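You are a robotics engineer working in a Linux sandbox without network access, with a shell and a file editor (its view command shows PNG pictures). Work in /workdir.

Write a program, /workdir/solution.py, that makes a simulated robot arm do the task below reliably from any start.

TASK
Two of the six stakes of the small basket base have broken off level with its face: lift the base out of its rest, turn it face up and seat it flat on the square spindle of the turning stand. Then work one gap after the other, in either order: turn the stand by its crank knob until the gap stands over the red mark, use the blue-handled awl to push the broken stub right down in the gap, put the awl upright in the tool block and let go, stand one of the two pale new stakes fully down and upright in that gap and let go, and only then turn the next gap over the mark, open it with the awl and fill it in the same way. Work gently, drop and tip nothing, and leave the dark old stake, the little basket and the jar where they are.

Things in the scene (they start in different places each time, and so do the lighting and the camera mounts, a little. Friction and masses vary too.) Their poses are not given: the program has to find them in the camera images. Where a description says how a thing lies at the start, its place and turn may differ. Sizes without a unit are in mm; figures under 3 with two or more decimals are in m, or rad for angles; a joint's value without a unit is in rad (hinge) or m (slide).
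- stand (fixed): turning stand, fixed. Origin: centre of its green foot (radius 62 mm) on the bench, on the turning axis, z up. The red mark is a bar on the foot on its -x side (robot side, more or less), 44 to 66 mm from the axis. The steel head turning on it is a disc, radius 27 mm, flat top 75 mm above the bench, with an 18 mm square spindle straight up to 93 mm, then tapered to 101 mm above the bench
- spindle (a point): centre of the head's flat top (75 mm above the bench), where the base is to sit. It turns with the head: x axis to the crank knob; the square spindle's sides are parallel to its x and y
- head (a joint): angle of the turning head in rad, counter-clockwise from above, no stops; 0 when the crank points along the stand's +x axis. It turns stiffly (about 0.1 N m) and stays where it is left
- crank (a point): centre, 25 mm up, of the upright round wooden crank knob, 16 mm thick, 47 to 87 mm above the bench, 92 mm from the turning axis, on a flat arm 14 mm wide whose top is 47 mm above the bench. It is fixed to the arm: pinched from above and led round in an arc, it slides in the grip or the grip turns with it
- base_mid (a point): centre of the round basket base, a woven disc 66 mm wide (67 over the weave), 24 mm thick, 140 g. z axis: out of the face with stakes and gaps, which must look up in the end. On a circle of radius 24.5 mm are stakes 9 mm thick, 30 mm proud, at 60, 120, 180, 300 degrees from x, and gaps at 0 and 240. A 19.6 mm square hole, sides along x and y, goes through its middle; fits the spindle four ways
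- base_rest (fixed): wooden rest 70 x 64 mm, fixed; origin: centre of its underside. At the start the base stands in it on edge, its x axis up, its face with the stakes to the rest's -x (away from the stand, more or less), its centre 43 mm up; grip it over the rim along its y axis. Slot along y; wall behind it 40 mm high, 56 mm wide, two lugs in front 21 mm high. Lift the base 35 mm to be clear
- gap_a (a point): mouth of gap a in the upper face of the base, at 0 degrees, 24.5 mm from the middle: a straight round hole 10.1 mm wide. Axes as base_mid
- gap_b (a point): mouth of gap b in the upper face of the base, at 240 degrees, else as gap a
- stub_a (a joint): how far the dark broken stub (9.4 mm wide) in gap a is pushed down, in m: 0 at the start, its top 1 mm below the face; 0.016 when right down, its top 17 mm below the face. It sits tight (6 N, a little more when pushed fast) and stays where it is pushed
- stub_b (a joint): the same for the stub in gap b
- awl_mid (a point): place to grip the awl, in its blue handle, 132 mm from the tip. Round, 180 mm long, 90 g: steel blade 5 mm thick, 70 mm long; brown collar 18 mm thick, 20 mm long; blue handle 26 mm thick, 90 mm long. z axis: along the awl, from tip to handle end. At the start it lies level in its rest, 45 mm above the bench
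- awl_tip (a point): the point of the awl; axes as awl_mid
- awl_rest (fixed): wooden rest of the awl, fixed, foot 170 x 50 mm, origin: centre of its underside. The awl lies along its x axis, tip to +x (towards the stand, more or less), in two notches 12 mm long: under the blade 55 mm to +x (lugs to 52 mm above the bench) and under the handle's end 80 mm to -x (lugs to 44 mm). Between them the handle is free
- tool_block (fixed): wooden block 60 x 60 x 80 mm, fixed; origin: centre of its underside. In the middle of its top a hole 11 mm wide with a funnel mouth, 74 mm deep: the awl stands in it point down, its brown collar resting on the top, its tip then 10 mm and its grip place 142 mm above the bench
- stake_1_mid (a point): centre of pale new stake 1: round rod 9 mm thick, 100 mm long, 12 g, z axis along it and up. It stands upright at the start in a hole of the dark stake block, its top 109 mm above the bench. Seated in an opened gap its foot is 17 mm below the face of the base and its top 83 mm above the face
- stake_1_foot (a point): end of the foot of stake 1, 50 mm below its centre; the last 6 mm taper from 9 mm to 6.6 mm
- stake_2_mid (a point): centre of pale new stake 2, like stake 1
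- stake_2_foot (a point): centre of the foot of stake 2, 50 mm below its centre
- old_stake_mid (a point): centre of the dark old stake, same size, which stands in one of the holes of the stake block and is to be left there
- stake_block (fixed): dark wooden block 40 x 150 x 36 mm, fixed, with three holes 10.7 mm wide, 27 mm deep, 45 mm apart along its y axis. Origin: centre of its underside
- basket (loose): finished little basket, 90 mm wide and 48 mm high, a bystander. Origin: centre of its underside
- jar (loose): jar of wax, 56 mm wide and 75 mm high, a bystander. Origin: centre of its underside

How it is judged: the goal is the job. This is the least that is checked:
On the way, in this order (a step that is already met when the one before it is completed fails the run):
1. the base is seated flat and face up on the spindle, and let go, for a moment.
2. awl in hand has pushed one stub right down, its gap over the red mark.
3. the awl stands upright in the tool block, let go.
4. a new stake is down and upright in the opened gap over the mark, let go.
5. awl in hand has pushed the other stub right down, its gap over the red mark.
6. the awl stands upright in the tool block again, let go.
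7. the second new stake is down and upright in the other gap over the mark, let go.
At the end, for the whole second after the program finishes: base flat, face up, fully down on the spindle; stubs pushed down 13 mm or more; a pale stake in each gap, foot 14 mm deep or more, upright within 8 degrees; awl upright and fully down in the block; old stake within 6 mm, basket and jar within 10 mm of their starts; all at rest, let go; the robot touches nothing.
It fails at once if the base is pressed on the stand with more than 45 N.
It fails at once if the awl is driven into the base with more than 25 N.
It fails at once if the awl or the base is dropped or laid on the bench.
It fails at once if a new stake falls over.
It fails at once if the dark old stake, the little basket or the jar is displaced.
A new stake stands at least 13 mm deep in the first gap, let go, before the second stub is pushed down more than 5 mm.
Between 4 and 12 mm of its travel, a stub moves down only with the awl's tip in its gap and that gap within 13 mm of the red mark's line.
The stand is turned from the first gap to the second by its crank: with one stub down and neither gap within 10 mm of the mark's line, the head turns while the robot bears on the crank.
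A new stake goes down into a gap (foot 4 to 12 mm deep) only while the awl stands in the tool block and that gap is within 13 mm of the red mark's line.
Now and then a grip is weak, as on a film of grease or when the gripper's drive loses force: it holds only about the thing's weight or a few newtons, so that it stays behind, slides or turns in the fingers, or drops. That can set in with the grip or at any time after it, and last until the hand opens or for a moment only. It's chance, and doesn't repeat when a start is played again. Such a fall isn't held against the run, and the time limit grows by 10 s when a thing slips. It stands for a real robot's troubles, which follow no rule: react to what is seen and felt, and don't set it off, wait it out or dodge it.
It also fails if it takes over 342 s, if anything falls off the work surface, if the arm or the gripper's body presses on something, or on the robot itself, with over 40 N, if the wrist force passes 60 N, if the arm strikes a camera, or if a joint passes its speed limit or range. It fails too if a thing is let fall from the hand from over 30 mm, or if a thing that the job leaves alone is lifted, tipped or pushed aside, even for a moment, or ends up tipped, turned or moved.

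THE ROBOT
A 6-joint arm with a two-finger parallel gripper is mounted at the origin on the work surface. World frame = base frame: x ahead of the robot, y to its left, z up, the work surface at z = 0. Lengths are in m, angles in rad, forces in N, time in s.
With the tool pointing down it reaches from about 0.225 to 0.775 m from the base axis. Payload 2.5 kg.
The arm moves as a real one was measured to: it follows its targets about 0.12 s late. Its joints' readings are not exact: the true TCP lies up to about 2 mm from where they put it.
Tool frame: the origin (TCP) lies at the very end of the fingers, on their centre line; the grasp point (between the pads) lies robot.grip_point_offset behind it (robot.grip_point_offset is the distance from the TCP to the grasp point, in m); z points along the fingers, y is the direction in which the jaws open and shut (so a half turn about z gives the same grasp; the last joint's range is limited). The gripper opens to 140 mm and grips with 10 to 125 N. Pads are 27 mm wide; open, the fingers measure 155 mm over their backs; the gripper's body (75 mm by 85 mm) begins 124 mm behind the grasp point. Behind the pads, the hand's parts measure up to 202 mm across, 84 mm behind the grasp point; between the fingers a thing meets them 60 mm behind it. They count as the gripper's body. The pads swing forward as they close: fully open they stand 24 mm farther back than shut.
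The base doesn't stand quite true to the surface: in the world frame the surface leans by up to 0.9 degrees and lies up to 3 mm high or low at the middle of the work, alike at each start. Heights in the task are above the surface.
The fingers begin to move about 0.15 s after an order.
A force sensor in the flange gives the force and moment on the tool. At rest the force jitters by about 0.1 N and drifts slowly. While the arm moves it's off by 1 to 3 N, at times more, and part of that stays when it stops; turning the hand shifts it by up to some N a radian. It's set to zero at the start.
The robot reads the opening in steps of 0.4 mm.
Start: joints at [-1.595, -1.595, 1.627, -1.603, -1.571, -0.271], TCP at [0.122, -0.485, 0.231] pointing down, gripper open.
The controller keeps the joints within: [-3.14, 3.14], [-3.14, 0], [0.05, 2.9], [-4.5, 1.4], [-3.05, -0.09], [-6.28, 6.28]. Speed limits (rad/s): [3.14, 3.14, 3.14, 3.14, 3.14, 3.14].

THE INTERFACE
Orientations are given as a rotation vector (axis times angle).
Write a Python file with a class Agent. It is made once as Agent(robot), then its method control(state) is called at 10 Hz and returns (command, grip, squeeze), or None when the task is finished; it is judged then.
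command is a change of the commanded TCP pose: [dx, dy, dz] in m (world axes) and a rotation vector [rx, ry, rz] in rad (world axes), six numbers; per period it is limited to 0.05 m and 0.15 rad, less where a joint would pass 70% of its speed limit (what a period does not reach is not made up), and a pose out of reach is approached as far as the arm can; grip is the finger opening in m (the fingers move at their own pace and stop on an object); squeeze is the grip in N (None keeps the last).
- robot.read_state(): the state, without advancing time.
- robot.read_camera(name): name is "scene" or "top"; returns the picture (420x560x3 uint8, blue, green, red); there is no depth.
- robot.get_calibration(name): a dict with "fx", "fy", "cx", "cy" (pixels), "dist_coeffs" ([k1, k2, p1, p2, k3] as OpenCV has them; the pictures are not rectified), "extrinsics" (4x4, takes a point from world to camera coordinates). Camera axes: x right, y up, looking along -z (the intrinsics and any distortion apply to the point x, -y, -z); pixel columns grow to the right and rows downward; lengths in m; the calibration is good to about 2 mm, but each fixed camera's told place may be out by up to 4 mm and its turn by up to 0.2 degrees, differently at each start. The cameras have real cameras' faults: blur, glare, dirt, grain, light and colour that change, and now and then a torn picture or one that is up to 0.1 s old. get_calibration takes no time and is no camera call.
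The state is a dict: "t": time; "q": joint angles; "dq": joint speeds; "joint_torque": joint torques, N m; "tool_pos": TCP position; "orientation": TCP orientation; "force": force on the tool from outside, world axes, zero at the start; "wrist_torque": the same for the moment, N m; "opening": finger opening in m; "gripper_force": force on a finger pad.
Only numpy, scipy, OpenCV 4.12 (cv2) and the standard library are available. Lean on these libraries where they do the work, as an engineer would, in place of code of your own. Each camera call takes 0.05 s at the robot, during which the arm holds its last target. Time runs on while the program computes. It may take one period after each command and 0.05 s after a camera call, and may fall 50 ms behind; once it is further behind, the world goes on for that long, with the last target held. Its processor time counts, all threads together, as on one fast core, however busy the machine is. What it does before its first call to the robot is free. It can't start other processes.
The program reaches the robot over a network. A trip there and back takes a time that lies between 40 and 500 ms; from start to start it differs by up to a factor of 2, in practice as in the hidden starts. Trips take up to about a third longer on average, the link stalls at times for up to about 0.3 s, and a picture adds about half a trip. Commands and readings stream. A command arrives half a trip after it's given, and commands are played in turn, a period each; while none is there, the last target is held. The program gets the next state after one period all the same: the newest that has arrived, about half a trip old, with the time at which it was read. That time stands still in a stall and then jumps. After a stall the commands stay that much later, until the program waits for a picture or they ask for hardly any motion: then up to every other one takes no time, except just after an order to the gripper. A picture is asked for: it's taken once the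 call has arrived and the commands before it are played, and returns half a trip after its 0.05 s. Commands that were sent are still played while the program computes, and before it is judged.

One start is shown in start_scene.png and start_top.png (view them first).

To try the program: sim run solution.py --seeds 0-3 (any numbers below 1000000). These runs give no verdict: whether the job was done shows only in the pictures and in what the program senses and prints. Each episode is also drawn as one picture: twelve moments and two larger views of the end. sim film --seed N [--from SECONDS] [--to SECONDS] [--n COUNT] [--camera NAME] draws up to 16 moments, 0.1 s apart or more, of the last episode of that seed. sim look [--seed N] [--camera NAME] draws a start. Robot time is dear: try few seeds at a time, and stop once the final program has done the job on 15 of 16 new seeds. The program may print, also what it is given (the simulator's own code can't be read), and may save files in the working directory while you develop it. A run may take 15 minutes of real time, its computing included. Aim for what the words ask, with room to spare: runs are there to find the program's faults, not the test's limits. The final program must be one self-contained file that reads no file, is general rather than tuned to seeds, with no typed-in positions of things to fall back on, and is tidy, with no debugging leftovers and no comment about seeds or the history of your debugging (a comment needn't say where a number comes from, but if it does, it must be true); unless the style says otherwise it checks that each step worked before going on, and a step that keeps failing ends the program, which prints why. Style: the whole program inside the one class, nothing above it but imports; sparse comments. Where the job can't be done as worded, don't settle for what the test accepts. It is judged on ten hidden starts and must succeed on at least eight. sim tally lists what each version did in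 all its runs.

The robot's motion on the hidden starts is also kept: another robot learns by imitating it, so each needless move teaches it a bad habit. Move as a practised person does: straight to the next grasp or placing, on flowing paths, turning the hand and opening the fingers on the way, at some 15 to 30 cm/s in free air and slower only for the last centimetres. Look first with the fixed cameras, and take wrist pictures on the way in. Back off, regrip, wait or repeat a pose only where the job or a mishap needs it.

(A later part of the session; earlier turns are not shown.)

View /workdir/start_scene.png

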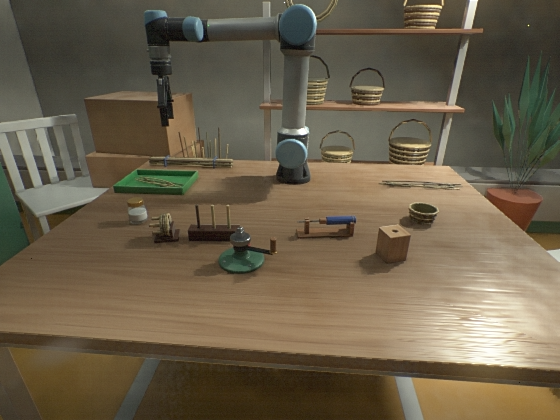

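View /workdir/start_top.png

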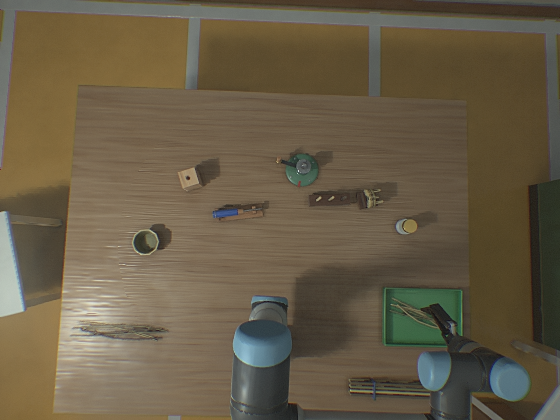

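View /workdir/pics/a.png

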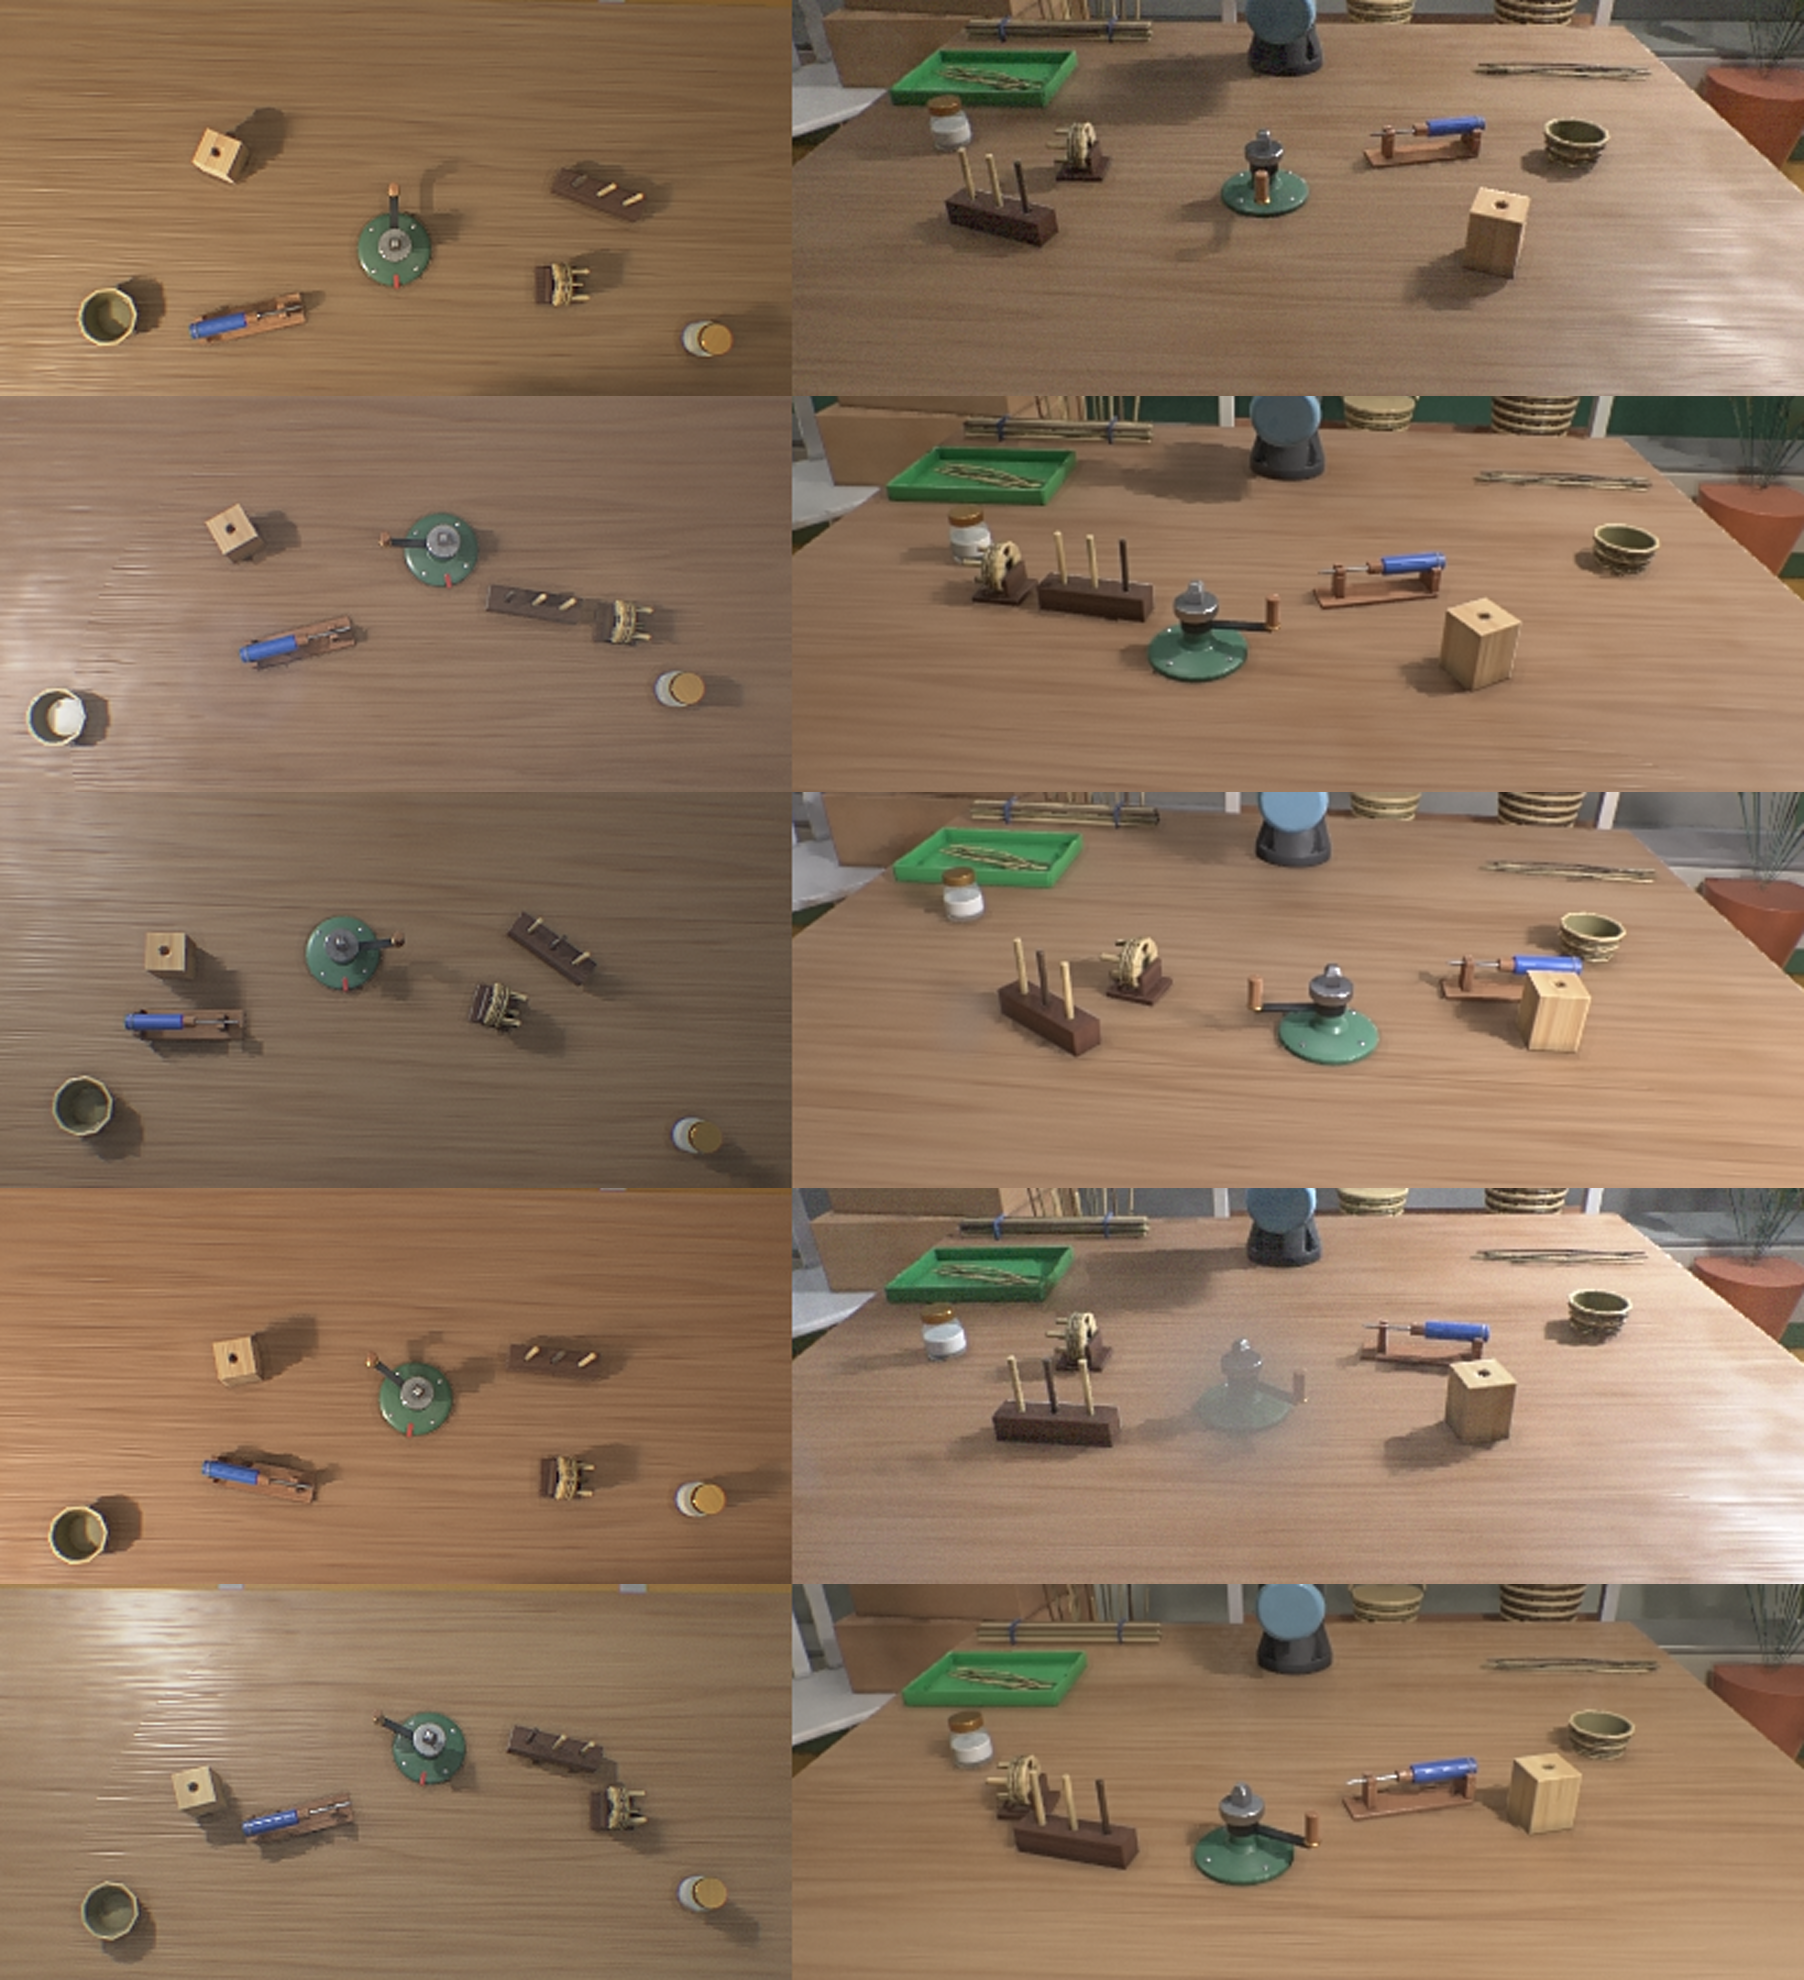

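```bash
cd /workdir && export OMP_NUM_THREADS=1; cp solution.py dev/v4.py; cp dev/surveys.pkl dev/gt0.pkl; cat > dev/learn.py <<'E'
import pickle,glob,cv2,numpy as np,sys,time
sys.path.insert(0,'.');sys.path.insert(0,'dev')
from solution import Agent
from off import Fake
np.set_printoptions(precision=2,suppress=True,linewidth=220)
G=pickle.load(open('dev/gt0.pkl','rb')); P=list(Agent.PAINT); C={n:[] for n in('top','scene')}; bg={n:[] for n in C}
for f,v in G.items():
    if f[5:8] in('t16','t34','t23','t40','t35','t36','t37','t41'): continue
    d=pickle.load(open(f,'rb')); a=Agent(Fake(d)); a.__dict__.update(v); pics=a.pictures(('top','scene'),3)
    for n,pic in pics.items():
        bench=cv2.resize(cv2.medianBlur(np.uint8(pic[::2,::2]),31),pic.shape[1::-1]); L=np.log((pic+6)/(np.float32(bench)+6))
        F=L@np.float32([[1/3]*3,[1,0,-1],[-.38,1,-.62]]).T
        parts=a.scenery(); w=a.window(a.cams[n],parts,12); lab=a.draw(a.cams[n],parts,w,3); lab=np.where(lab>0,(lab.astype(int)-1)//6+1,0)
        A=np.stack([a.soft(cv2.resize(np.float32(lab==k+1),w[2:],interpolation=cv2.INTER_AREA),.6).ravel() for k in range(len(P))],1)
        Fw=F[w[1]:w[1]+w[3],w[0]:w[0]+w[2]]; c=np.linalg.solve(A.T@A+.01*np.eye(len(P)),A.T@Fw.reshape(-1,3)); c[A.sum(0)<4]=np.nan; C[n].append(c)
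        near=cv2.dilate(np.uint8(A.sum(1).reshape(w[3],w[2])>.1),np.ones((17,17))).ravel()>0
        bg[n].append(np.float32(Fw).reshape(-1,3)[near&(A.sum(1)<.02)])
for k,p in enumerate(P): print('%8s'%p,*[(np.nanmedian(np.array(C[n])[:,k],0),np.nanstd(np.array(C[n])[:,k],0)) for n in C])
for n in bg:
    B=np.vstack(bg[n]); S=B.T@B/len(B); print(n,np.sqrt(np.diag(S))*10,'\n',S/np.sqrt(np.outer(np.diag(S),np.diag(S))),'\n',np.linalg.inv(np.linalg.cholesky(S))*np.sqrt(S[0,0]))
pickle.dump(C,open('dev/paints.pkl','wb'))
E
python dev/learn.py 2>&1 | grep -v Warn | sed 's/array//g'
```

```text
  for k,p in enumerate(P): print('%8s'%p,*[(np.nanmedian(np.(C[n])[:,k],0),np.nanstd(np.(C[n])[:,k],0)) for n in C])
  var = nanvar(a, axis=axis, dtype=dtype, out=out, ddof=ddof,
    foot (([-2.15,  0.06,  0.07]), ([1.06, 0.34, 0.14])) (([-0.84,  0.21,  0.13]), ([0.19, 0.06, 0.02]))
    cone (([-0.16,  0.51,  0.23]), ([0.06, 0.06, 0.04])) (([-0.2 ,  0.55,  0.26]), ([0.06, 0.04, 0.02]))
    neck (([nan, nan, nan]), ([nan, nan, nan])) (([-0.63,  0.5 ,  0.24]), ([0.26, 0.07, 0.04]))
    mark (([-0.1 , -0.37, -0.39]), ([0.1 , 0.08, 0.07])) (([ 0.18,  0.04, -0.11]), ([0.12, 0.06, 0.05]))
     hub (([nan, nan, nan]), ([nan, nan, nan])) (([-1.14,  0.16,  0.03]), ([0.17, 0.1 , 0.04]))
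     arm (([-0.57,  0.4 ,  0.03]), ([0.16, 0.05, 0.02])) (([-0.74,  0.33,  0.04]), ([0.2 , 0.12, 0.05]))
   steel (([0.08, 0.41, 0.03]), ([0.08, 0.04, 0.02])) (([-0.23,  0.29,  0.02]), ([0.09, 0.04, 0.02]))
 spindle (([-0.07,  0.34,  0.01]), ([0.08, 0.04, 0.02])) (([-0.17,  0.39,  0.03]), ([0.11, 0.04, 0.02]))
    knob (([-0.03, -0.12, -0.02]), ([0.1 , 0.06, 0.02])) (([-0.36, -0.19, -0.03]), ([0.13, 0.05, 0.02]))
   block (([-0.38, -0.06, -0.01]), ([0.18, 0.06, 0.02])) (([-0.41, -0.08,  0.01]), ([0.2 , 0.06, 0.02]))
     lid (([0.32, 0.05, 0.05]), ([0.06, 0.06, 0.02])) (([0.36, 0.1 , 0.06]), ([0.06, 0.05, 0.02]))
    hole (([-0.68, -0.09, -0.08]), ([0.17, 0.08, 0.06])) (([-0.53, -0.15,  0.02]), ([0.23, 0.09, 0.03]))
    rack (([-0.43,  0.08, -0.05]), ([0.09, 0.05, 0.02])) (([-0.68,  0.02, -0.05]), ([0.11, 0.08, 0.02]))
   stake (([-0.11,  0.06,  0.06]), ([0.11, 0.04, 0.01])) (([-0.11, -0.03,  0.05]), ([0.14, 0.05, 0.03]))
     old (([-0.33,  0.21,  0.  ]), ([0.11, 0.04, 0.02])) (([-0.62,  0.02, -0.04]), ([0.11, 0.06, 0.02]))
   weave (([-0.04,  0.07,  0.06]), ([0.06, 0.02, 0.01])) (([-0.5 ,  0.01,  0.04]), ([0.16, 0.05, 0.02]))
    face (([0.23, 0.09, 0.07]), ([0.07, 0.04, 0.02])) (([0.5 , 0.13, 0.07]), ([0.11, 0.05, 0.02]))
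     gap (([nan, nan, nan]), ([nan, nan, nan])) (([-1.03, -0.52,  0.03]), ([0.35, 0.16, 0.05]))
  square (([-0.66, -0.1 , -0.09]), ([0.3 , 0.13, 0.09])) (([-0.5 , -0.06,  0.06]), ([0.72, 0.14, 0.04]))
    rest (([-0.63,  0.07, -0.06]), ([0.12, 0.05, 0.02])) (([-0.71,  0.04, -0.05]), ([0.15, 0.07, 0.02]))
    wall (([-0.36,  0.13, -0.06]), ([0.07, 0.03, 0.02])) (([-0.39,  0.02, -0.04]), ([0.1 , 0.07, 0.02]))
   blade (([-0.05,  0.4 ,  0.02]), ([0.17, 0.08, 0.02])) (([-0.11,  0.17,  0.  ]), ([0.14, 0.06, 0.01]))
  collar (([-0.15, -0.11, -0.05]), ([0.09, 0.06, 0.02])) (([-0.35, -0.1 , -0.05]), ([0.17, 0.06, 0.02]))
  handle (([-0.18,  1.06, -0.  ]), ([0.07, 0.11, 0.02])) (([-0.34,  0.92, -0.02]), ([0.17, 0.11, 0.02]))
    tray (([-0.28, -0.05, -0.03]), ([0.1 , 0.05, 0.02])) (([-0.4 , -0.1 , -0.03]), ([0.13, 0.06, 0.01]))
     lug (([-0.49, -0.1 , -0.09]), ([0.11, 0.08, 0.03])) (([-0.66, -0.2 , -0.06]), ([0.2 , 0.1 , 0.02]))
   glass (([0.37, 0.4 , 0.03]), ([0.06, 0.03, 0.01])) (([ 0.27,  0.3 , -0.  ]), ([0.06, 0.04, 0.03]))
     cap (([ 0.04, -0.2 ,  0.08]), ([0.1 , 0.03, 0.02])) (([-0.2 , -0.27, -0.03]), ([0.09, 0.07, 0.03]))
  inside (([-0.57,  0.07,  0.08]), ([0.09, 0.05, 0.02])) (([-0.67,  0.01,  0.11]), ([0.22, 0.06, 0.02]))
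     new (([0.22, 0.07, 0.05]), ([0.1 , 0.04, 0.01])) (([-0.08, -0.  ,  0.02]), ([0.12, 0.03, 0.02]))
   pad_a (([nan, nan, nan]), ([nan, nan, nan])) (([nan, nan, nan]), ([nan, nan, nan]))
   pad_b (([nan, nan, nan]), ([nan, nan, nan])) (([nan, nan, nan]), ([nan, nan, nan]))
  back_a (([nan, nan, nan]), ([nan, nan, nan])) (([nan, nan, nan]), ([nan, nan, nan]))
  back_b (([nan, nan, nan]), ([nan, nan, nan])) (([nan, nan, nan]), ([nan, nan, nan]))
top [1.65 0.36 0.17] 
 [[ 1.   -0.04  0.18]
 [-0.04  1.    0.12]
 [ 0.18  0.12  1.  ]] 
 [[ 1.    0.    0.  ]
 [ 0.04  4.65  0.  ]
 [-0.19 -0.61  9.78]]
scene [1.47 0.7  0.65] 
 [[ 1.   -0.14 -0.28]
 [-0.14  1.    0.87]
 [-0.28  0.87  1.  ]] 
 [[ 1.    0.    0.  ]
 [ 0.14  2.11  0.  ]
 [ 0.34 -3.71  4.76]]
```

```bash
cd /workdir && export OMP_NUM_THREADS=1; nproc; python - <<'E'
s=open('solution.py').read()
old=s[s.index("    # Colours as log ratios"):s.index("    FIRST_FINGER_LABEL")]
new='''    # Colours as log ratios to the bench: brightness, blue against red, green against both.
    HUES = np.float32([[1 / 3] * 3, [1, 0, -1], [-0.38, 1, -0.62]])
    HUE_WEIGHTS = np.float32([1, 2.5, 8])
    PAINT = dict(
        foot=(-.8, .21, .13), cone=(-.18, .53, .24), neck=(-.6, .5, .24), mark=(-.1, -.37, -.39),
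        hub=(-1.1, .16, .03), arm=(-.65, .37, .03), steel=(-.08, .35, .02), spindle=(-.12, .36, .02),
        knob=(-.2, -.15, -.02), block=(-.35, -.07, .01), lid=(.34, .07, .055), hole=(-.6, -.1, -.04),
        rack=(-.55, .05, -.05), stake=(-.1, .02, .055), old=(-.5, .1, -.03), weave=(-.22, .04, .055),
        face=(.33, .1, .07), gap=(-.6, -.1, .02), square=(-.55, -.08, 0), rest=(-.67, .05, -.055),
        wall=(-.38, .07, -.05), blade=(-.08, .3, .01), collar=(-.25, -.1, -.05), handle=(-.25, 1, -.01),
        tray=(-.33, -.07, -.03), lug=(-.55, -.15, -.07), glass=(.32, .35, .01), cap=(-.08, -.23, .04),
        inside=(-.55, .05, .09), new=(.12, .04, .05),
        pad_a=(-.8, .33, .04), pad_b=(-.8, .33, .04), back_a=(-.8, .33, .04), back_b=(-.8, .33, .04))
'''
s=s.replace(old,new)
s=s.replace('''    @staticmethod
    def features(pic):''','''    def features(self, pic):''')
s=s.replace("@ np.float32([[1 / 3] * 3, [1.5, 0, -1.5], [0, 3, -3]]).T","@ self.HUES.T * self.HUE_WEIGHTS")
s=s.replace("np.repeat(list(self.PAINT.values()), 6, 0)]))\n","np.repeat(list(self.PAINT.values()), 6, 0)])) * self.HUE_WEIGHTS\n")
open('solution.py','w').write(s)
E
cat > dev/stat.py <<'E'
import pickle,glob,cv2,numpy as np,sys,time,os
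sys.path.insert(0,'.');sys.path.insert(0,'dev')
from solution import Agent
from off import Fake
from multiprocessing import Pool
np.set_printoptions(precision=2,suppress=True,linewidth=220)
G=pickle.load(open('dev/gt0.pkl','rb'))
if len(sys.argv)>1: exec(sys.argv[1])
def one(f):
    d=pickle.load(open(f,'rb')); a=Agent(Fake(d)); N=[]; a.note=lambda *x:N.append(x); t=time.process_time()
    try: a.survey()
    except a.Failure as e: return f,str(e),None,None,None
    t=time.process_time()-t
    sec=[n[1] for n in N if n[0]=='second']; fo=[n for n in N if n[0]=='found']
    diff=[k for k in a.things if f in G and np.linalg.norm(a.things[k][:3,3]-G[f]['things'][k][:3,3])>(12 if k in('jar','basket') else 3)] if f in G else ['new']
    if f in G: diff+=[k for k in('crank','mark') if abs(a.wrap(getattr(a,k)-G[f][k]))>.05]
    m=[n[3]-(s+[0])[0] for n,s in zip(fo,sec)]
    txt='%.1fs '%t+' '.join('%.2f/%.2f'%(n[3],(s+[0])[0]) for n,s in zip(fo,sec))+' %s %s'%(np.array([n[3] for n in N if n[0]=='fitted'][-5:]),diff)
    im=cv2.resize(d['img']['top'][0][90:290,120:440],None,fx=2,fy=2)
    for p,v in a.scenery(): 
        if p in('old','knob','mark','lid','cap','face','wall','handle','rack'): cv2.polylines(im,[cv2.convexHull(np.int32(((a.project(a.cams['top'],v[:-1])-(120,90))*2+.5)*8))],True,(0,0,255) if p=='old' else (0,255,255),1,cv2.LINE_AA,3)
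    cv2.putText(im,f[5:8],(2,390),0,.6,(0,255,255))
    return f,txt,{k:v for k,v in a.__dict__.items() if k in('things','crank','mark','cams')},im if diff else None,(m,[n[1] for n in fo])
with Pool(os.cpu_count()) as p: R=p.map(one,sorted(glob.glob('data/*.pkl')))
for r in R:
    if r[2] is None or r[3] is not None or min(r[4][0])<.05: print(r[0][5:8],r[1])
M=np.array([r[4][0] for r in R if r[4]]); print([r[4][1] for r in R if r[4]][0],'margin mean',M.mean(0),'10%',np.percentile(M,10,0),'min',M.min(0))
pickle.dump({r[0]:r[2] for r in R if r[2]},open('dev/surveys.pkl','wb'))
ims=[r[3] for r in R if r[3] is not None]
while len(ims)%3: ims.append(0*ims[0])
for k in range(0,len(ims),15): cv2.imwrite('pics/b%d.png'%(k//15),np.vstack([np.hstack(ims[i:i+3]) for i in range(k,min(k+15,len(ims)),3)]))
E
time python dev/stat.py
```

```text
1
s11 2.4s 0.88/0.30 0.85/0.62 0.66/0.50 0.61/0.44 0.62/0.26 0.46/0.28 0.30/0.27 [0.93 0.83 0.96 0.82 0.82] ['block']
t16 2.5s 0.84/0.19 0.82/0.58 0.62/0.14 0.56/0.19 0.61/0.51 0.44/0.15 0.61/0.00 [0.91 0.91 0.95 0.89 0.95] ['rest', 'base']
t23 2.6s 0.89/0.65 0.85/0.62 0.58/0.28 0.60/0.18 0.49/0.35 0.51/0.22 0.69/0.15 [0.94 0.92 0.97 0.88 0.94] ['rack', 'old']
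t24 2.5s 0.90/0.27 0.81/0.56 0.65/0.28 0.54/0.22 0.68/0.46 0.67/0.00 0.47/0.13 [0.91 0.95 0.95 0.89 0.96] ['new']
t27 2.6s 0.91/0.40 0.78/0.60 0.75/0.33 0.58/0.25 0.39/0.37 0.54/0.31 0.71/0.21 [0.93 0.95 0.96 0.91 0.96] []
t34 2.5s 0.75/0.21 0.85/0.60 0.65/0.33 0.64/0.23 0.59/0.46 0.52/0.30 0.76/0.00 [0.91 0.91 0.95 0.9  0.96] ['rest', 'base']
t35 2.6s 0.84/0.10 0.85/0.58 0.59/0.17 0.64/0.19 0.66/0.48 0.51/0.34 0.58/0.18 [0.9  0.89 0.94 0.79 0.96] ['basket']
t36 the block cannot be made out in the pictures
t37 the block cannot be made out in the pictures
t40 2.6s 0.89/0.33 0.87/0.61 0.73/0.47 0.68/0.23 0.72/0.54 0.56/0.30 0.67/0.00 [0.94 0.92 0.97 0.86 0.94] ['rack', 'old']
['stand', 'awl_rest', 'basket', 'jar', 'rack', 'rest', 'block'] margin mean [0.55 0.26 0.36 0.41 0.21 0.3  0.45] 10% [0.35 0.22 0.19 0.32 0.1  0.15 0.25] min [0.23 0.18 0.09 0.08 0.02 0.08 0.03]

real	0m31.076s
user	1m46.194s
sys	0m0.592s
```

```bash
cd /workdir && export OMP_NUM_THREADS=1; python - <<'E'
import pickle
G=pickle.load(open('dev/gt0.pkl','rb')); S=pickle.load(open('dev/surveys.pkl','rb'))
for f in S:
    if f[5:8]!='s11': G[f]=S[f]
pickle.dump(G,open('dev/gt0.pkl','wb'))
E
cat > dev/at.py <<'E'
import pickle,glob,cv2,numpy as np,sys,time,os
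sys.path.insert(0,'.');sys.path.insert(0,'dev')
from solution import Agent
from off import Fake
np.set_printoptions(precision=2,suppress=True,linewidth=220)
G=pickle.load(open('dev/gt0.pkl','rb'))
for f,v in G.items():
    d=pickle.load(open(f,'rb')); a=Agent(Fake(d)); a.__dict__.update(v); pics=a.pictures(('top','scene'),3); F={n:a.features(p) for n,p in pics.items()}
    print(f[5:8],*['%s %s'%(k[0],np.array([a.match(a.cams[n],F[n],a.scenery(k),2)[0] for n in F])) for k in (['block'],['rack','old','stake_1','stake_2'],['rest','base'],['jar'],['basket'])])
E
python dev/at.py; python dev/hard.py s11 t36 t37 t27
```

View /workdir/pics/a.png

```text
s0_ block [0.78 0.55] rack [0.6  0.79] rest [0.55 0.67] jar [0.65 0.72] basket [0.69 0.85]
s10 block [0.8  0.84] rack [0.7  0.71] rest [0.59 0.7 ] jar [0.71 0.76] basket [0.57 0.83]
s11 block [0.51 0.6 ] rack [0.57 0.72] rest [0.55 0.39] jar [0.63 0.61] basket [0.54 0.79]
s1_ block [0.54 0.67] rack [0.66 0.52] rest [0.64 0.65] jar [0.68 0.77] basket [0.63 0.68]
s2_ block [0.45 0.66] rack [0.49 0.62] rest [0.48 0.55] jar [0.71 0.64] basket [0.57 0.77]
s3_ block [0.71 0.77] rack [0.65 0.54] rest [0.59 0.62] jar [0.73 0.64] basket [0.54 0.8 ]
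s4_ block [0.79 0.57] rack [0.55 0.47] rest [0.6  0.49] jar [0.68 0.53] basket [0.76 0.85]
s5_ block [0.46 0.7 ] rack [0.71 0.73] rest [0.64 0.67] jar [0.71 0.78] basket [0.56 0.61]
s6_ block [0.52 0.78] rack [0.4  0.55] rest [0.44 0.65] jar [0.61 0.72] basket [0.6  0.63]
s7_ block [0.34 0.82] rack [0.71 0.61] rest [0.64 0.66] jar [0.69 0.56] basket [0.6  0.52]
s8_ block [0.7  0.74] rack [0.62 0.6 ] rest [0.55 0.3 ] jar [0.7  0.75] basket [0.67 0.86]
s9_ block [0.56 0.69] rack [0.58 0.64] rest [0.49 0.44] jar [0.58 0.65] basket [0.51 0.8 ]
t12 block [0.48 0.67] rack [0.72 0.71] rest [0.61 0.69] jar [0.72 0.75] basket [0.6  0.73]
t13 block [0.79 0.6 ] rack [0.74 0.76] rest [0.62 0.68] jar [0.56 0.7 ] basket [0.72 0.85]
t14 block [0.59 0.85] rack [0.44 0.74] rest [0.49 0.51] jar [0.67 0.65] basket [0.52 0.77]
t15 block [0.62 0.75] rack [0.63 0.53] rest [0.57 0.54] jar [0.68 0.78] basket [0.39 0.72]
t16 block [0.58 0.62] rack [0.73 0.52] rest [0.48 0.43] jar [0.7  0.45] basket [0.65 0.58]
t17 block [0.75 0.85] rack [0.65 0.68] rest [0.59 0.55] jar [0.6  0.56] basket [0.71 0.84]
t18 block [0.82 0.77] rack [0.68 0.45] rest [0.6  0.39] jar [0.63 0.53] basket [0.44 0.61]
t19 block [0.77 0.77] rack [0.75 0.65] rest [0.67 0.48] jar [0.7  0.65] basket [0.72 0.75]
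t20 block [0.65 0.69] rack [0.69 0.59] rest [0.58 0.49] jar [0.68 0.64] basket [0.75 0.8 ]
t21 block [0.57 0.66] rack [0.79 0.7 ] rest [0.58 0.64] jar [0.76 0.61] basket [0.51 0.8 ]
t22 block [0.76 0.84] rack [0.68 0.6 ] rest [0.66 0.61] jar [0.65 0.52] basket [0.61 0.75]
t23 block [0.61 0.81] rack [0.54 0.48] rest [0.47 0.55] jar [0.69 0.51] basket [0.4  0.78]
t25 block [0.52 0.62] rack [0.77 0.72] rest [0.62 0.71] jar [0.61 0.6 ] basket [0.58 0.82]
t26 block [0.79 0.71] rack [0.74 0.45] rest [0.64 0.46] jar [0.62 0.53] basket [0.6  0.34]
t27 block [0.77 0.67] rack [0.59 0.28] rest [0.65 0.46] jar [0.67 0.52] basket [0.69 0.8 ]
t28 block [0.76 0.74] rack [0.65 0.45] rest [0.57 0.52] jar [0.69 0.67] basket [0.68 0.77]
t29 block [0.65 0.73] rack [0.63 0.62] rest [0.61 0.59] jar [0.73 0.75] basket [0.64 0.75]
t30 block [0.76 0.69] rack [0.63 0.68] rest [0.64 0.68] jar [0.7  0.78] basket [0.76 0.85]
t31 block [0.76 0.6 ] rack [0.65 0.44] rest [0.61 0.43] jar [0.58 0.62] basket [0.61 0.77]
t32 block [0.41 0.72] rack [0.81 0.71] rest [0.58 0.57] jar [0.7  0.77] basket [0.52 0.67]
t33 block [0.47 0.66] rack [0.72 0.62] rest [0.52 0.47] jar [0.65 0.33] basket [0.56 0.66]
t34 block [0.74 0.83] rack [0.68 0.55] rest [0.54 0.53] jar [0.65 0.68] basket [0.66 0.65]
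t35 block [0.6  0.64] rack [0.77 0.63] rest [0.58 0.49] jar [0.69 0.58] basket [0.5  0.69]
t36 block [0.7  0.79] rack [0.68 0.63] rest [0.62 0.48] jar [0.17 0.59] basket [0.25 0.08]
t37 block [0.24 0.49] rack [0.81 0.6 ] rest [0.63 0.55] jar [0.69 0.73] basket [0.25 0.06]
t38 block [0.52 0.65] rack [0.73 0.75] rest [0.63 0.75] jar [0.77 0.62] basket [0.64 0.75]
t39 block [0.64 0.54] rack [0.79 0.61] rest [0.62 0.66] jar [0.7  0.66] basket [0.7  0.78]
t40 block [0.7  0.62] rack [0.74 0.75] rest [0.59 0.58] jar [0.65 0.72] basket [0.68 0.82]
t41 block [0.54 0.68] rack [0.65 0.69] rest [0.58 0.43] jar [0.67 0.6 ] basket [0.66 0.82]
t24 block [0.37 0.62] rack [0.73 0.68] rest [0.64 0.74] jar [0.63 0.46] basket [0.66 0.63]
```

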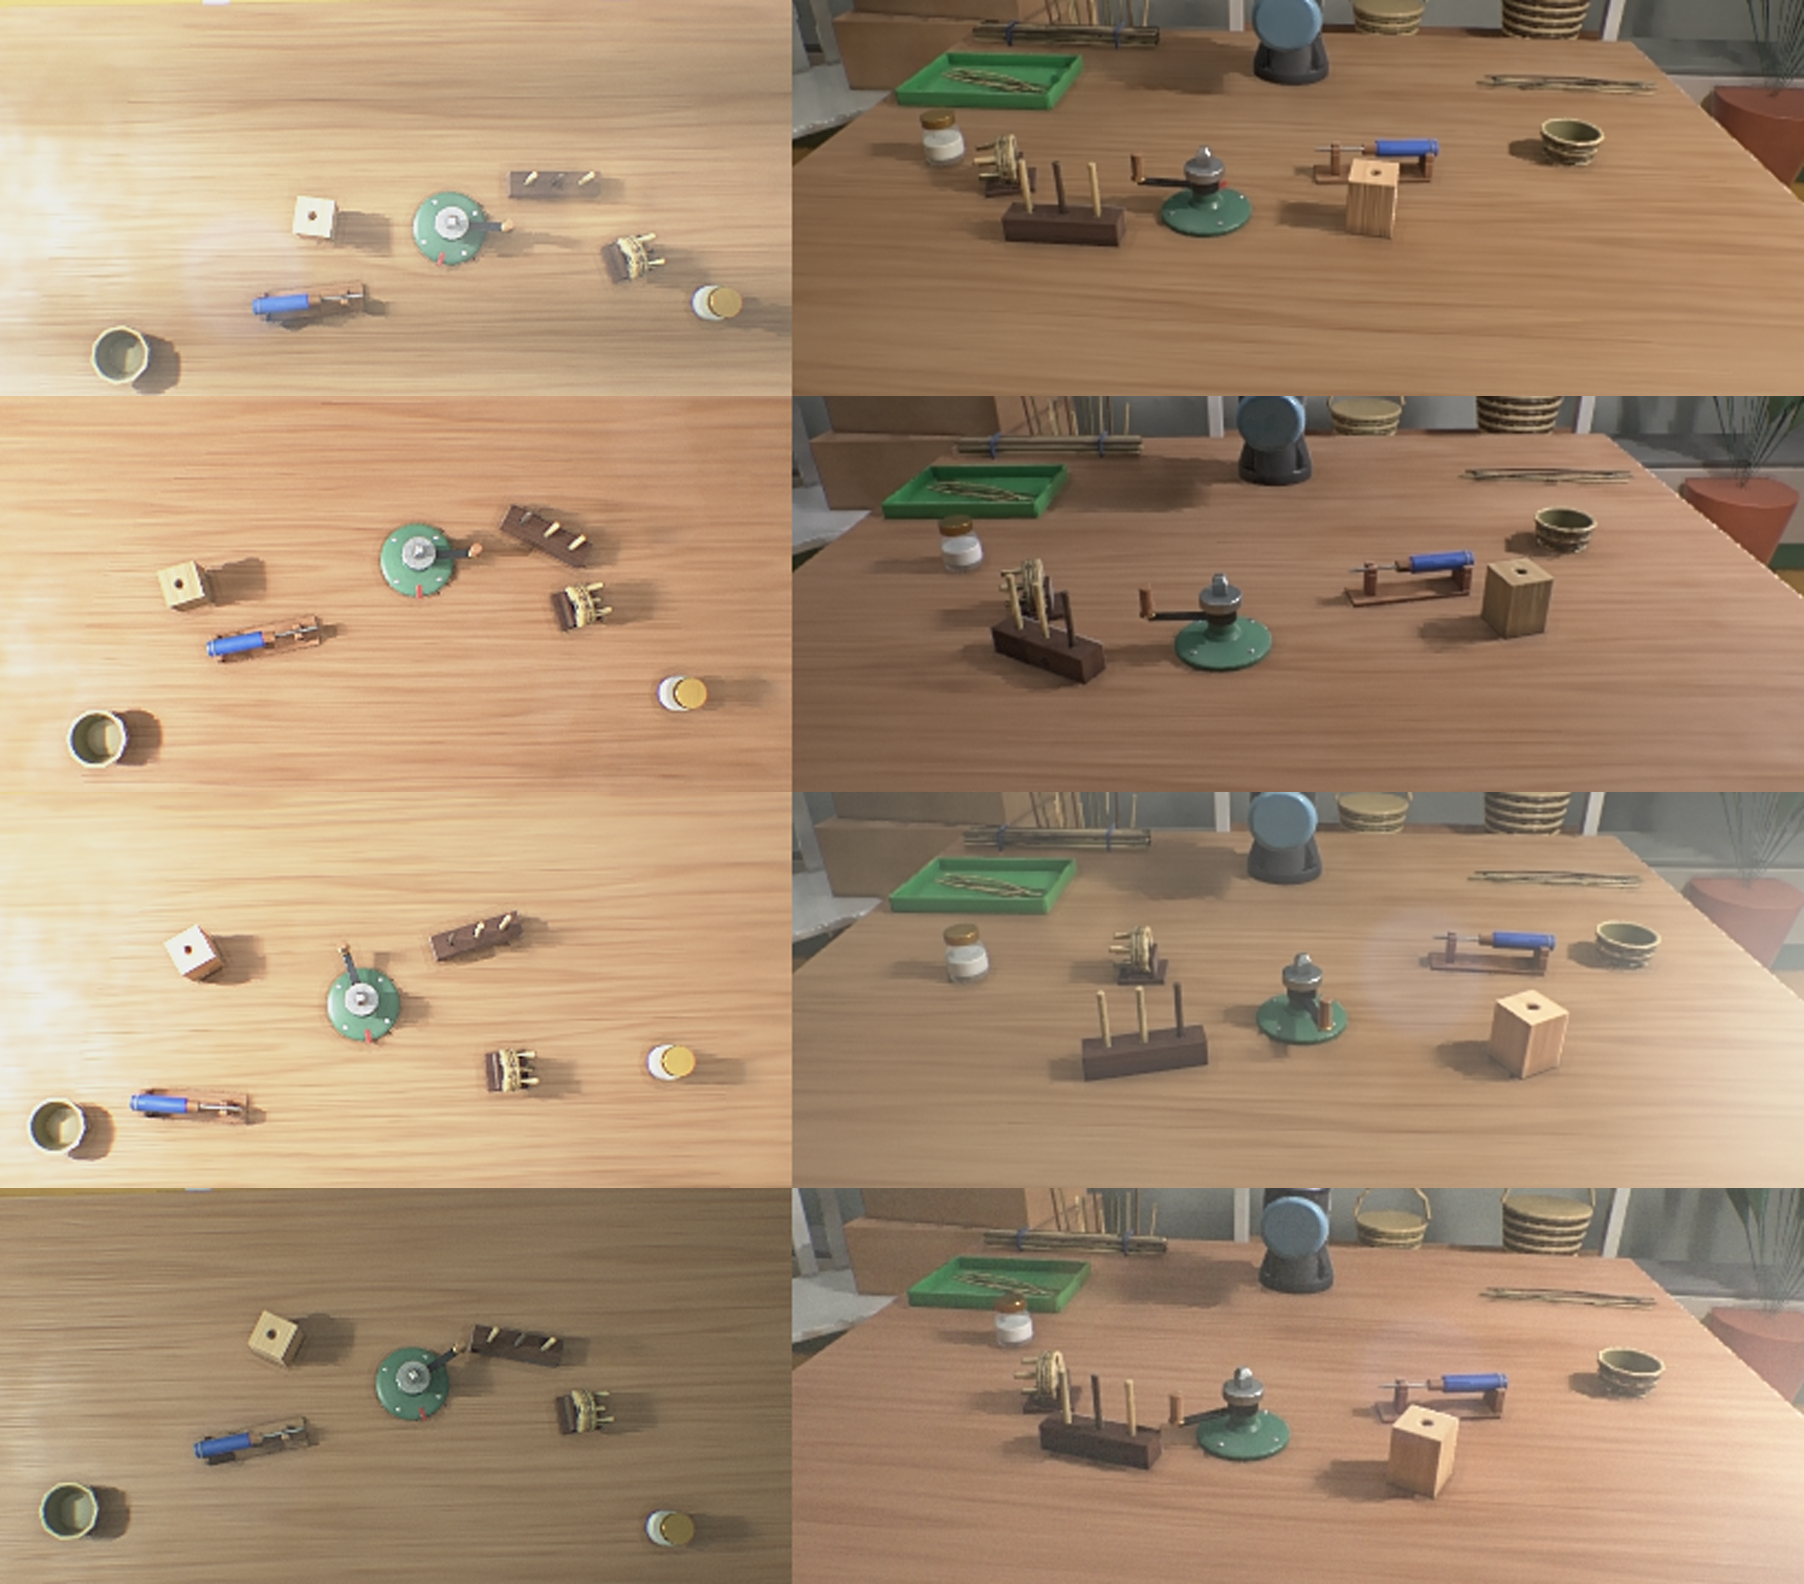

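```bash
cd /workdir && export OMP_NUM_THREADS=1; python - <<'E'
s=open('solution.py').read()
old=s[s.index('        top, z = self.cams["top"], np.vstack'):s.index('        found.sort(')]
new='''
        def best_near(x, y, yaw, moves):
            score, move = self.match_both(feats, self.put(self.flat(x, y, yaw), parts), moves)
            return score, np.array([x + move[0], y + move[1], yaw])
        wide, close = self.grid((1.5, 0, 0), (0, 1, 0), 140, 2.5), self.grid((1, 0, 0), (0, 1, 0), 48, 3)
        rough = [best_near(540, y, a, wide) for y in (-420, -140, 140, 420) for a in yaws if facing((540, y, a), -0.4)]
        likely = [place for _, place in sorted(rough, key=lambda c: -c[0]) if facing(place, 0)][:8]
        found = [best_near(x, y, yaw + a, close) for x, y, yaw in likely for a in ((-0.13, 0, 0.13) if len(yaws) > 1 else (0,))]
'''
s=s.replace(old,new)
s=s.replace('''        def facing(point, yaw, least):
            return towards is None or np.cos(yaw - np.arctan2(*(towards - point[:2])[::-1])) > least''','''        def facing(place, least):
            return towards is None or np.cos(place[2] - np.arctan2(*(towards - place[:2])[::-1])) > least''')
s=s.replace("(energy + 0.1 * own)","(energy + self.FLOOR * own)").replace("    TIE = ","    FLOOR = 0.1\n    TIE = ")
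open('solution.py','w').write(s)
E
sed -i 's/Pool(os.cpu_count())/Pool(4)/' dev/stat.py; time python dev/stat.py;  python dev/stat.py "Agent.FLOOR=0.4"
```

```text
t27 4.1s 0.90/0.41 0.78/0.55 0.74/0.43 0.58/0.33 0.39/0.38 0.54/0.33 0.72/0.31 [0.93 0.95 0.64 0.82 0.96] ['rack', 'old', 'stake_1', 'stake_2']
t36 4.2s 0.91/0.18 0.86/0.59 0.56/0.41 0.65/0.37 0.63/0.44 0.53/0.36 0.71/0.34 [0.94 0.94 0.94 0.9  0.94] ['basket', 'jar']
t37 4.1s 0.83/0.26 0.74/0.48 0.42/0.30 0.72/0.36 0.69/0.39 0.58/0.37 0.34/0.34 [0.91 0.93 0.97 0.88 0.93] ['basket']
['stand', 'awl_rest', 'basket', 'jar', 'rack', 'rest', 'block'] margin mean [0.55 0.25 0.27 0.29 0.23 0.26 0.37] 10% [0.34 0.23 0.14 0.2  0.1  0.17 0.2 ] min [0.29 0.21 0.09 0.08 0.01 0.07 0.01]
t27 4.1s 0.79/0.26 0.68/0.47 0.68/0.39 0.54/0.31 0.36/0.35 0.50/0.28 0.66/0.30 [0.93 0.95 0.65 0.82 0.96] ['rack', 'old', 'stake_1', 'stake_2']
t36 4.2s 0.82/0.14 0.78/0.53 0.52/0.40 0.62/0.33 0.59/0.00 0.51/0.32 0.68/0.31 [0.94 0.94 0.94 0.9  0.94] ['basket', 'jar']
t37 4.2s 0.70/0.15 0.64/0.46 0.37/0.30 0.66/0.30 0.64/0.35 0.54/0.32 0.32/0.31 [0.91 0.93 0.97 0.88 0.93] ['basket']
['stand', 'awl_rest', 'basket', 'jar', 'rack', 'rest', 'block'] margin mean [0.54 0.23 0.24 0.29 0.27 0.28 0.35] 10% [0.33 0.19 0.12 0.22 0.11 0.16 0.19] min [0.28 0.17 0.07 0.13 0.01 0.08 0.01]

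real	0m50.087s
user	2m53.732s
sys	0m0.580s
```

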